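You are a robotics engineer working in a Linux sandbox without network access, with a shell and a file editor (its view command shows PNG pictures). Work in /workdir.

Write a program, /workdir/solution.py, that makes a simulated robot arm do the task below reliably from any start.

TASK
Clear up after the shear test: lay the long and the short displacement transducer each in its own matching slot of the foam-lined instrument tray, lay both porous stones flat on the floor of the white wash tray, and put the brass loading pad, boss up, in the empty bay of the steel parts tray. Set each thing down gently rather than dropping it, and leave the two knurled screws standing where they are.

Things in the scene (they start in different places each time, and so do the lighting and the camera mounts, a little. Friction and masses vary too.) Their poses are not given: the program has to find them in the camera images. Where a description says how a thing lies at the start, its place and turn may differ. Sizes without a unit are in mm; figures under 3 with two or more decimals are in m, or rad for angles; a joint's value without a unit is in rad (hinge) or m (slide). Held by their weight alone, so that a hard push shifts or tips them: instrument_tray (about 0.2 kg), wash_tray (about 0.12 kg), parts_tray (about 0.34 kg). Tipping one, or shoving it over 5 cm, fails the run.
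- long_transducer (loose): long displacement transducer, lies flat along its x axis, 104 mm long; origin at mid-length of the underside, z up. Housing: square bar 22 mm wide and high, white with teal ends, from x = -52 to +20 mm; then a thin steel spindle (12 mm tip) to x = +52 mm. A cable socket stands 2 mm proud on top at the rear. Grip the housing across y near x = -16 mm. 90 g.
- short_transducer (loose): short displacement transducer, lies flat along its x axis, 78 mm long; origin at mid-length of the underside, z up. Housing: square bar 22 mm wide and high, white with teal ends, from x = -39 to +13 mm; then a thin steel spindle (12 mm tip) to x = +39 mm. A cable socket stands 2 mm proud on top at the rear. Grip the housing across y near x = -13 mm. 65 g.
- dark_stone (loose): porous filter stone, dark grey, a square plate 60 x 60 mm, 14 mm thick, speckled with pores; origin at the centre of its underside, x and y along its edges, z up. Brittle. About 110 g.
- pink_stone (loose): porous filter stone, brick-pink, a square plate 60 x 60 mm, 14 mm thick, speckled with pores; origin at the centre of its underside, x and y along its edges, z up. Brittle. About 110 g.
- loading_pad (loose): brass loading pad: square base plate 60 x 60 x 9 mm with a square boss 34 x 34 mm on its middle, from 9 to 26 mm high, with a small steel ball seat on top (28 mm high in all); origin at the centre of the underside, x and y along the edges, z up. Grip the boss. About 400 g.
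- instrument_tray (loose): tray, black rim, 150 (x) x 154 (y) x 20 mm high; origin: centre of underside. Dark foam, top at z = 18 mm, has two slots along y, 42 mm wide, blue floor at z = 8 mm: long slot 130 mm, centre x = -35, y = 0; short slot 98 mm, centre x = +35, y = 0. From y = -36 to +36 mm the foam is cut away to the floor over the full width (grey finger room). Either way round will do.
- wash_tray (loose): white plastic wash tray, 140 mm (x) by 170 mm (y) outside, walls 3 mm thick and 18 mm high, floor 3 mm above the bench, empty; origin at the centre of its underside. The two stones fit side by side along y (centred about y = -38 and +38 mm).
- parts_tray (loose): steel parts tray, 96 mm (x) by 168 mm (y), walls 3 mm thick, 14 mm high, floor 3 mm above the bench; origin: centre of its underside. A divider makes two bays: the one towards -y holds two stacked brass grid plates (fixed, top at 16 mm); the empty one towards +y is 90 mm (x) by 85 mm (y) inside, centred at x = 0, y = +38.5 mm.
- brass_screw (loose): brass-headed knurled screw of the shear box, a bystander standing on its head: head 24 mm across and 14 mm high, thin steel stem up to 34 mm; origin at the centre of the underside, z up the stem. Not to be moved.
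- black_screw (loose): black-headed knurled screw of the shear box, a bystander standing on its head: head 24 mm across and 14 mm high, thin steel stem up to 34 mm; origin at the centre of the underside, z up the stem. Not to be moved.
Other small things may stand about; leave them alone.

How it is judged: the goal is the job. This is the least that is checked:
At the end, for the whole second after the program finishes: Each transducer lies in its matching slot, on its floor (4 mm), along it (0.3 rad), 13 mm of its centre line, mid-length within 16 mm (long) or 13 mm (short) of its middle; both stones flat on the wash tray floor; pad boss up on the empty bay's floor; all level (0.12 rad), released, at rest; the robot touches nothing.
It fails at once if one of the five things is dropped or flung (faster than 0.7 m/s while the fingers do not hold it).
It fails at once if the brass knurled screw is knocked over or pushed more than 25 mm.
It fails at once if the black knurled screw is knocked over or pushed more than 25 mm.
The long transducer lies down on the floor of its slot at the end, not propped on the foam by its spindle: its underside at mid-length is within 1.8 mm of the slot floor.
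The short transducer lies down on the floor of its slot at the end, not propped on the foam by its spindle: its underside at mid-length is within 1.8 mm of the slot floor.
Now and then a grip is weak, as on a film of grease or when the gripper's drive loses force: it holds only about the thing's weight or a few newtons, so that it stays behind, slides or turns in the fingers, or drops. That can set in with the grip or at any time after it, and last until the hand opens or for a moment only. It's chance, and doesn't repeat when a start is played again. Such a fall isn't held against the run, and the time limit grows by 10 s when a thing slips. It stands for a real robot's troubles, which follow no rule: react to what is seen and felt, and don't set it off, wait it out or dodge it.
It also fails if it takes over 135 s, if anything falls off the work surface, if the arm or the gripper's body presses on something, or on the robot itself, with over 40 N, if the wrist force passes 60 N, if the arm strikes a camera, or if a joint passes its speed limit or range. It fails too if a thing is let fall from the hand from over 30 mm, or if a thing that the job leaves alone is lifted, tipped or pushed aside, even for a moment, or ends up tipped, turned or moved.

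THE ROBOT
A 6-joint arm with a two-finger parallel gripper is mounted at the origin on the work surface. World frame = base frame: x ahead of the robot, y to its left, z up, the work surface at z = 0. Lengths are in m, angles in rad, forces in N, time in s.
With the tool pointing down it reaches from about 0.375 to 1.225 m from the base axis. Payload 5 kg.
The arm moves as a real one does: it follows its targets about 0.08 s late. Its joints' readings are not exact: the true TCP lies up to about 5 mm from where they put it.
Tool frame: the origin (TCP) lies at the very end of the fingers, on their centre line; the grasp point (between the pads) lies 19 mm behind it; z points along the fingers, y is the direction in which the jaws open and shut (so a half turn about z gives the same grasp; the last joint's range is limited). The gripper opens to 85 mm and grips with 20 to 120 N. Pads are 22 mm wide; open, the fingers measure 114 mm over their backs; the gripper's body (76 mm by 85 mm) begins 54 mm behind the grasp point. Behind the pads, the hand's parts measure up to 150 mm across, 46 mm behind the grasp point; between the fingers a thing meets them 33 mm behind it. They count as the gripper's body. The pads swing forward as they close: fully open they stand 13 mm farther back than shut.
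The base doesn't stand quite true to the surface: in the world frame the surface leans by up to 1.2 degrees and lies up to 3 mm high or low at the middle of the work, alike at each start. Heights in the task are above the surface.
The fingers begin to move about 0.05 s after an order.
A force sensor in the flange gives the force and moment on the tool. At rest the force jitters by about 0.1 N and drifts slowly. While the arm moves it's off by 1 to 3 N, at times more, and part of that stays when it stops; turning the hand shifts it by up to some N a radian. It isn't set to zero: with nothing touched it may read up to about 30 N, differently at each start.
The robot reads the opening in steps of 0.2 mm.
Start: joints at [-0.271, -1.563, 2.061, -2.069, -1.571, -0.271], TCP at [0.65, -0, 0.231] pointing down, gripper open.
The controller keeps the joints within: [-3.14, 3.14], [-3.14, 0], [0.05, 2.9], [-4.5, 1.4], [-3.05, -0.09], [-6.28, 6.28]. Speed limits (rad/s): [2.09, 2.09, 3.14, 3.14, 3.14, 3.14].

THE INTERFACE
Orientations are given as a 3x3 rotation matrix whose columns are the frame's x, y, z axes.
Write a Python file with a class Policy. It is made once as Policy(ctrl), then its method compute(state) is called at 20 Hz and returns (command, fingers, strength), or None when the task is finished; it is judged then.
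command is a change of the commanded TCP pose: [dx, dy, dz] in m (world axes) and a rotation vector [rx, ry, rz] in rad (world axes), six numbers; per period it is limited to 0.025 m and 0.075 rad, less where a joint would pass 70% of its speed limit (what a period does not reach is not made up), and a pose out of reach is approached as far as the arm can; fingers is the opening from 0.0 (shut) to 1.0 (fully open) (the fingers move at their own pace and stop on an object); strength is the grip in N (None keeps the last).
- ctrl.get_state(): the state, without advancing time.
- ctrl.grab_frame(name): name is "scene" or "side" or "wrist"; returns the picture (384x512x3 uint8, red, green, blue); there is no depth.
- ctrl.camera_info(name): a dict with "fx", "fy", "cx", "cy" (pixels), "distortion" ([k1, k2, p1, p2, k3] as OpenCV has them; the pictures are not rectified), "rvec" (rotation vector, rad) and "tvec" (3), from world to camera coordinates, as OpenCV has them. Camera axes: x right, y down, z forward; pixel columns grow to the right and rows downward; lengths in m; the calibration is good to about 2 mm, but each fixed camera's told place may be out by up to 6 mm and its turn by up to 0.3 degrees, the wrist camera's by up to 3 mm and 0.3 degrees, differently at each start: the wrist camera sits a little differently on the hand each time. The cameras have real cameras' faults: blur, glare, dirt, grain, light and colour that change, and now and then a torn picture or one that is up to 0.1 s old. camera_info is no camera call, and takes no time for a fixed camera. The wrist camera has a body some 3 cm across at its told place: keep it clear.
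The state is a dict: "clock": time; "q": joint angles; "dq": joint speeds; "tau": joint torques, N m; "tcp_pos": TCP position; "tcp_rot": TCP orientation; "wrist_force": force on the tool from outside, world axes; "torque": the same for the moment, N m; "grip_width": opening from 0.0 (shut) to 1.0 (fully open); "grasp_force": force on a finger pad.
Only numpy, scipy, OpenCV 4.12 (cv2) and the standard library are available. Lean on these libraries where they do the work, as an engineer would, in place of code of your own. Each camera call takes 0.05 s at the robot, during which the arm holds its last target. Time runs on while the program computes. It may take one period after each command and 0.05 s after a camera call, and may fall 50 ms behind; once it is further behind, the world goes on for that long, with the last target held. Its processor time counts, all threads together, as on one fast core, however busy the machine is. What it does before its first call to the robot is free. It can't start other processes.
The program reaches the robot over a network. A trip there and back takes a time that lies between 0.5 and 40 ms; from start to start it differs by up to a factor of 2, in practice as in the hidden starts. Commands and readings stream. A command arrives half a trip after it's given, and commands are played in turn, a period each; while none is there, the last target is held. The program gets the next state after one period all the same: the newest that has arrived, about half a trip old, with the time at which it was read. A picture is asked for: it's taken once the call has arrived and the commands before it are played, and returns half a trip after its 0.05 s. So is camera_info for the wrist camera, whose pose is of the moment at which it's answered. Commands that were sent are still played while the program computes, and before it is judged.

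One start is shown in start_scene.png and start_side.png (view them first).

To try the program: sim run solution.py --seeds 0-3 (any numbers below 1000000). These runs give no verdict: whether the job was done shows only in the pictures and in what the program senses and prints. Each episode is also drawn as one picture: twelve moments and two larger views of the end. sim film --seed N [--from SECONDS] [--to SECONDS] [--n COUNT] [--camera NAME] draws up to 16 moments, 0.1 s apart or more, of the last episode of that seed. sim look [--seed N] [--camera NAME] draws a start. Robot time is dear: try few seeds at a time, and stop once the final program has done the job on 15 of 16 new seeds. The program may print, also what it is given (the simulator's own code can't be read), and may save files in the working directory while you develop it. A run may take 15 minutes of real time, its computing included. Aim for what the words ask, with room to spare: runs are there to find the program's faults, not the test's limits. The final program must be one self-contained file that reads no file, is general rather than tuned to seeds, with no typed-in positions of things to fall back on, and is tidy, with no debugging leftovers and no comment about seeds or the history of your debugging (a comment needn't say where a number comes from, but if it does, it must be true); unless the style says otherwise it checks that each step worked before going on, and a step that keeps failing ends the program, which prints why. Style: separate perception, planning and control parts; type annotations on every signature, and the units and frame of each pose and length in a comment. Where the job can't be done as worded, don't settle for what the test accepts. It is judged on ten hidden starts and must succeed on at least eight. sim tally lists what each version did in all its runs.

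```bash
cd /workdir; ls -la; sim --help; nproc; python3 -c "import cv2,scipy,numpy;print(cv2.__version__,scipy.__version__,numpy.__version__)"
```

View /workdir/start_scene.png

View /workdir/start_side.png

```text
total 628
drwxr-xr-x  3 agent agent   4096 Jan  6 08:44 .
drwxr-xr-x 23 root  root    4096 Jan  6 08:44 ..
drwxr-xr-x  2 agent agent   4096 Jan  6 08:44 pics
-rw-r--r--  1 agent agent 247063 Jan  1  1970 start_scene.png
-rw-r--r--  1 agent agent 379826 Jan  1  1970 start_side.png
usage: sim [-h] {run,look,film,tally} ...

positional arguments:
  {run,look,film,tally}

options:
  -h, --help            show this help message and exit
4
4.12.0 1.16.1 2.3.5
```

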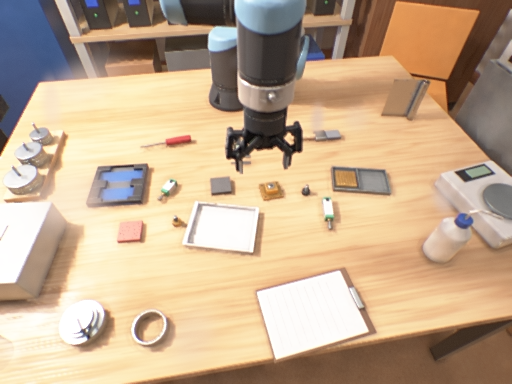

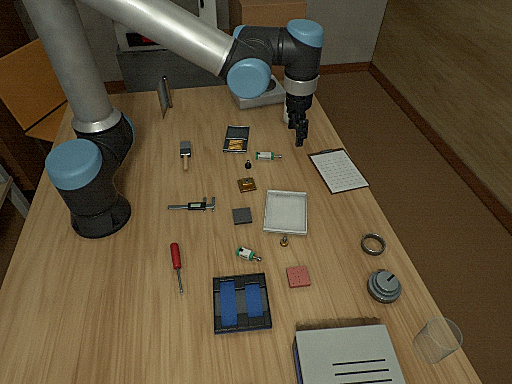

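```bash
cd /workdir; for c in run look film tally; do sim $c --help; done; ls pics; sim look --seed 1; sim look --seed 1 --camera wrist; ls pics
```

```text
usage: sim run [-h] [--seeds SEEDS] [--film] program

positional arguments:
  program

options:
  -h, --help     show this help message and exit
  --seeds SEEDS
  --film
usage: sim look [-h] [--seed SEED] [--camera CAMERA]

options:
  -h, --help       show this help message and exit
  --seed SEED
  --camera CAMERA
usage: sim film [-h] [--seed SEED] [--from START] [--to STOP] [--n N]
                [--camera CAMERA]

options:
  -h, --help       show this help message and exit
  --seed SEED
  --from START
  --to STOP
  --n N
  --camera CAMERA
usage: sim tally [-h] [program]

positional arguments:
  program

options:
  -h, --help  show this help message and exit
picture: /workdir/pics/look_1.png
picture: /workdir/pics/look_2.png
look_1.png
look_2.png
```

View /workdir/pics/look_1.png

View /workdir/pics/look_2.png

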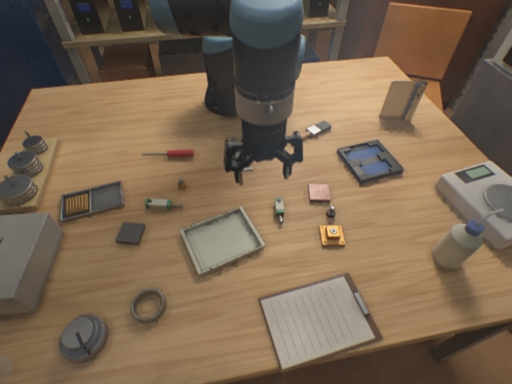

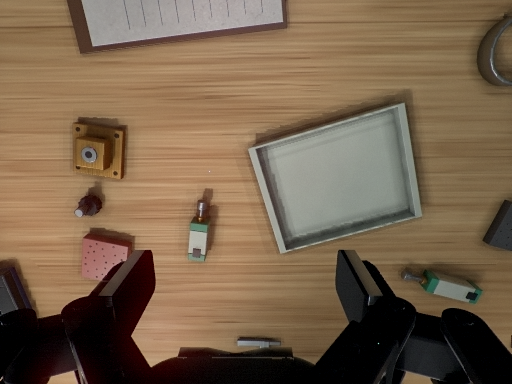

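```bash
cd /workdir; mkdir -p dev data; for s in 2 3 4 5 6 7 8 9 10; do sim look --seed $s; done; python3 -c "
import cv2,numpy as np
im=[cv2.imread(f'pics/look_{i}.png') for i in range(3,12)]
cv2.imwrite('dev/m.png',np.vstack([np.hstack(im[i:i+3]) for i in (0,3,6)]))"
cat > dev/probe.py <<'E'
import numpy as np, time, os
class Policy:
    def __init__(s,ctrl):
        s.c=ctrl; s.n=0
    def compute(s,st):
        np.set_printoptions(precision=4,suppress=True)
        print(st, os.getcwd())
        for n in ('scene','side','wrist'): print(n,s.c.camera_info(n), s.c.get_state()['clock'])
        return None
E
sim run dev/probe.py --seeds 1
```

View /workdir/dev/m.png

```text
picture: /workdir/pics/look_3.png
picture: /workdir/pics/look_4.png
picture: /workdir/pics/look_5.png
picture: /workdir/pics/look_6.png
picture: /workdir/pics/look_7.png
picture: /workdir/pics/look_8.png
picture: /workdir/pics/look_9.png
picture: /workdir/pics/look_10.png
picture: /workdir/pics/look_11.png
seed 1: ran (1.31 s)
  peaks (forces smoothed over 0.04 s; joint_speed as a share of its limit): {'wrist_N': 0.03, 'joint_speed': 0.0}
  printed:
    {'clock': 0.0, 'q': array([-0.271 , -1.5633,  2.0612, -2.0688, -1.5708, -0.271 ]), 'dq': array([-0.0004,  0.0003, -0.0015,  0.    ,  0.002 ,  0.0013]), 'tau': array([  0.8826, -43.1618, -41.2181,  -4.1049,   0.0317,   0.0077]), 'tcp_pos': array([ 0.65  , -0.    ,  0.2313]), 'tcp_rot': array([[ 1.    , -0.    ,  0.0001],
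           [-0.    , -1.    , -0.    ],
           [ 0.0001,  0.    , -1.    ]]), 'wrist_force': array([  2.3419, -15.1723,  -6.8508]), 'torque': array([-0.0328,  0.1043, -0.2268]), 'grasp_force': 0.0, 'grip_width': 1.0003747072599531} /workdir
    scene {'fx': 314.88800000000003, 'fy': 314.472, 'cx': 253.708, 'cy': 192.716, 'distortion': array([-0.0497,  0.0598, -0.0006,  0.0012, -0.021 ]), 'rvec': array([ 1.9623,  1.6226, -0.5929]), 'tvec': array([-0.0989, -0.3664,  1.2305])} 0.0
    side {'fx': 331.6853333333333, 'fy': 331.6853333333333, 'cx': 255.5, 'cy': 191.5, 'distortion': array([-0.,  0.,  0.,  0.,  0.]), 'rvec': array([ 2.3947, -0.2501,  0.0846]), 'tvec': array([-0.5072,  0.0983,  1.1078])} 0.0
    wrist {'fx': 313.088, 'fy': 312.72800000000007, 'cx': 258.084, 'cy': 191.612, 'distortion': array([-0.0546,  0.0603,  0.0001,  0.0009, -0.0196]), 'rvec': array([-2.0583,  2.0616,  0.3101]), 'tvec': array([-0.0037,  0.583 ,  0.5707])} 0.0083
1 run
```

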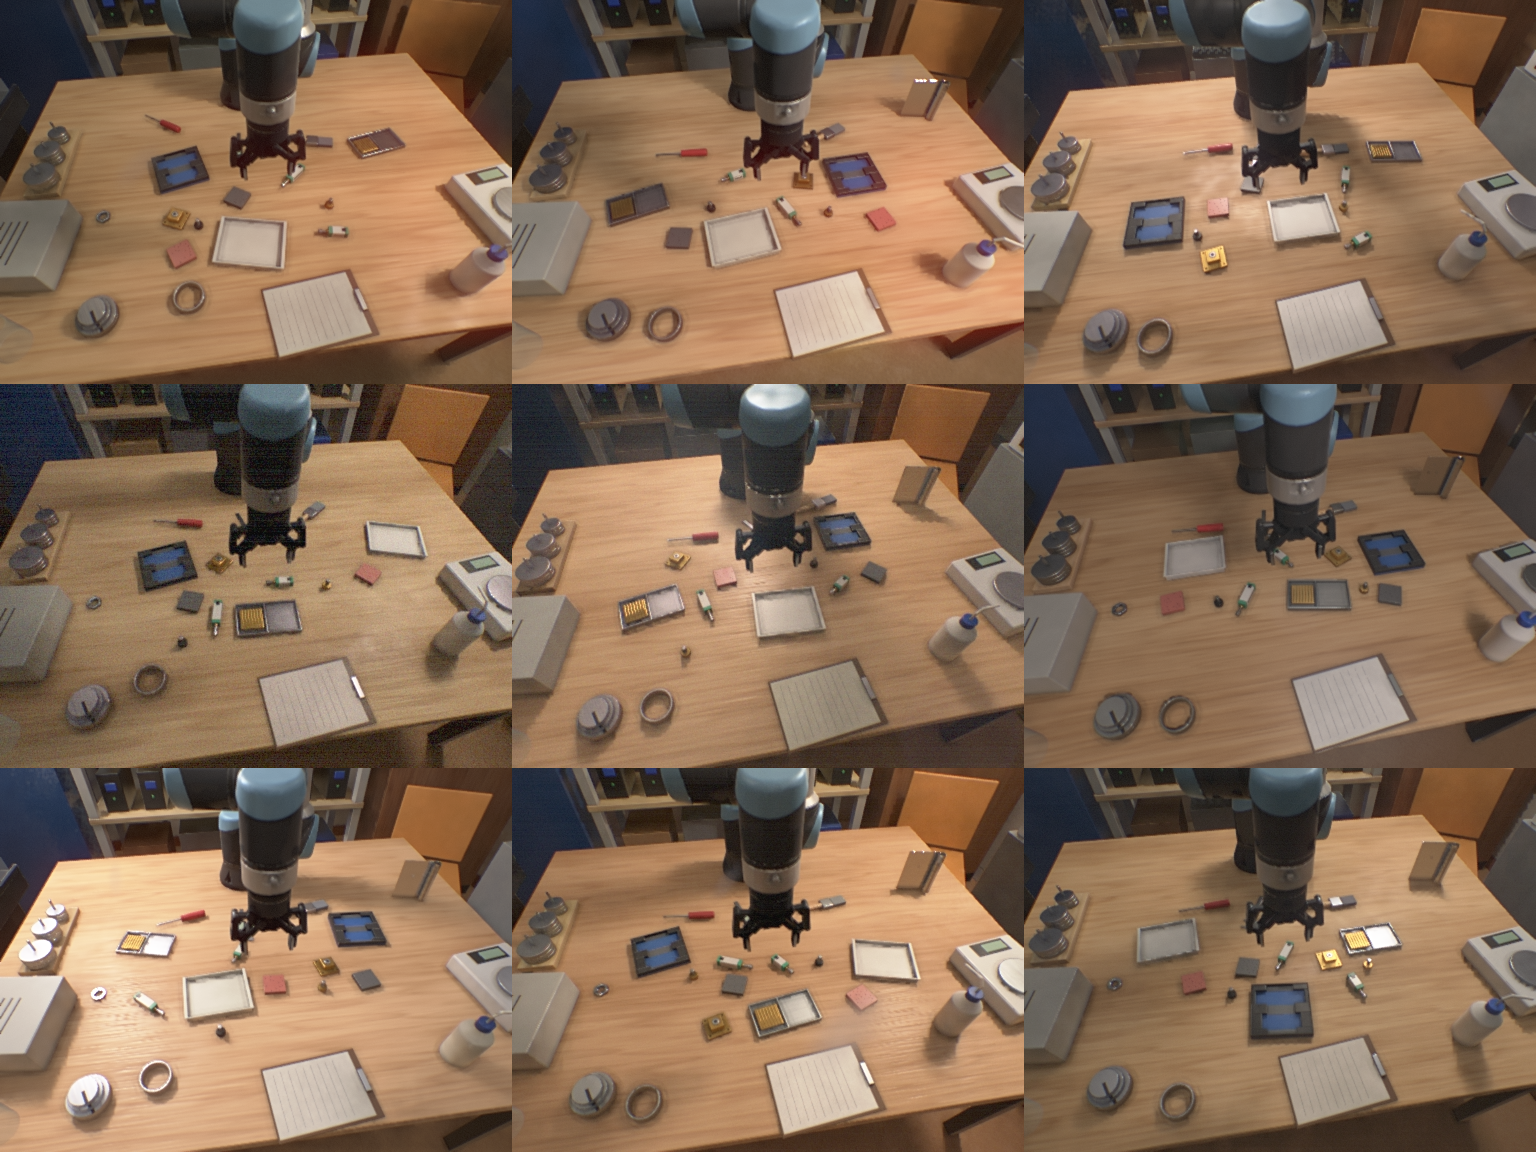

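```bash
cd /workdir; cat > dev/collect.py <<'E'
import numpy as np, time, os, pickle, cv2
from scipy.spatial.transform import Rotation as Ro
def down(yaw): return Ro.from_euler('z',yaw).as_matrix()@np.diag([1.,-1,-1])
class Policy:
    def __init__(s,ctrl):
        s.c=ctrl; s.g=s.run(); s.f=1.0; s.rec=[]; s.log=[]
    def compute(s,st):
        s.st=st
        if not hasattr(s,'p'): s.p=st['tcp_pos'].copy(); s.R=st['tcp_rot'].copy()
        s.log.append((st,s.p.copy()))
        try: p,R=next(s.g)
        except StopIteration:
            pickle.dump((s.rec,s.log),open(f'data/c_{time.time():.2f}.pkl','wb')); return None
        d=np.r_[p-s.p,Ro.from_matrix(R@s.R.T).as_rotvec()]; s.p=p.copy(); s.R=R
        return d,s.f,40
    def move(s,p,yaw,T):
        p0=s.p.copy();R0=s.R.copy();rv=Ro.from_matrix(down(yaw)@R0.T).as_rotvec();n=int(T*20)
        for i in range(1,n+1):
            u=(1-np.cos(np.pi*i/n))/2
            yield p0+u*(np.array(p)-p0),Ro.from_rotvec(u*rv).as_matrix()@R0
        for i in range(6): yield s.p,s.R
    def shot(s,n='wrist'):
        im=s.c.grab_frame(n); s.rec.append((n,im,s.c.camera_info(n),s.c.get_state()))
    def run(s):
        s.shot('scene');s.shot('side');s.shot()
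        for p in [(.58,-.27,.30),(.58,0,.30),(.58,.27,.30)]:
            yield from s.move(p,0,1.2); s.shot()
        s.shot('scene');s.shot('side')
        for p,y in [((.52,.3,.12),0),((.62,.12,.12),0.5),((.62,-.05,.12),-.5),((.55,-.28,.12),0)]:
            yield from s.move(p,y,1.2); s.shot()
E
sim run dev/collect.py --seeds 1-6; ls data
```

```text
seed 1: ran (12.55 s)
  peaks (forces smoothed over 0.04 s; joint_speed as a share of its limit): {'wrist_N': 1.48, 'joint_speed': 0.37}
seed 2: ran (12.55 s)
  peaks (forces smoothed over 0.04 s; joint_speed as a share of its limit): {'wrist_N': 1.48, 'joint_speed': 0.37}
seed 3: ran (12.59 s)
  peaks (forces smoothed over 0.04 s; joint_speed as a share of its limit): {'wrist_N': 1.48, 'joint_speed': 0.37}
seed 4: ran (12.57 s)
  peaks (forces smoothed over 0.04 s; joint_speed as a share of its limit): {'wrist_N': 1.48, 'joint_speed': 0.37}
seed 5: ran (12.56 s)
  peaks (forces smoothed over 0.04 s; joint_speed as a share of its limit): {'wrist_N': 1.48, 'joint_speed': 0.37}
seed 6: ran (12.57 s)
  peaks (forces smoothed over 0.04 s; joint_speed as a share of its limit): {'wrist_N': 1.48, 'joint_speed': 0.37}
seed 1 drawn, picture: /workdir/pics/film_7_1.png
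seed 2 drawn, picture: /workdir/pics/film_7_2.png
seed 3 drawn, picture: /workdir/pics/film_7_3.png
seed 4 drawn, picture: /workdir/pics/film_7_4.png
seed 5 drawn, picture: /workdir/pics/film_7_5.png
seed 6 drawn, picture: /workdir/pics/film_7_6.png
6 run
c_1799225248.85.pkl
c_1799225248.95.pkl
c_1799225248.98.pkl
c_1799225258.24.pkl
c_1799225258.47.pkl
```

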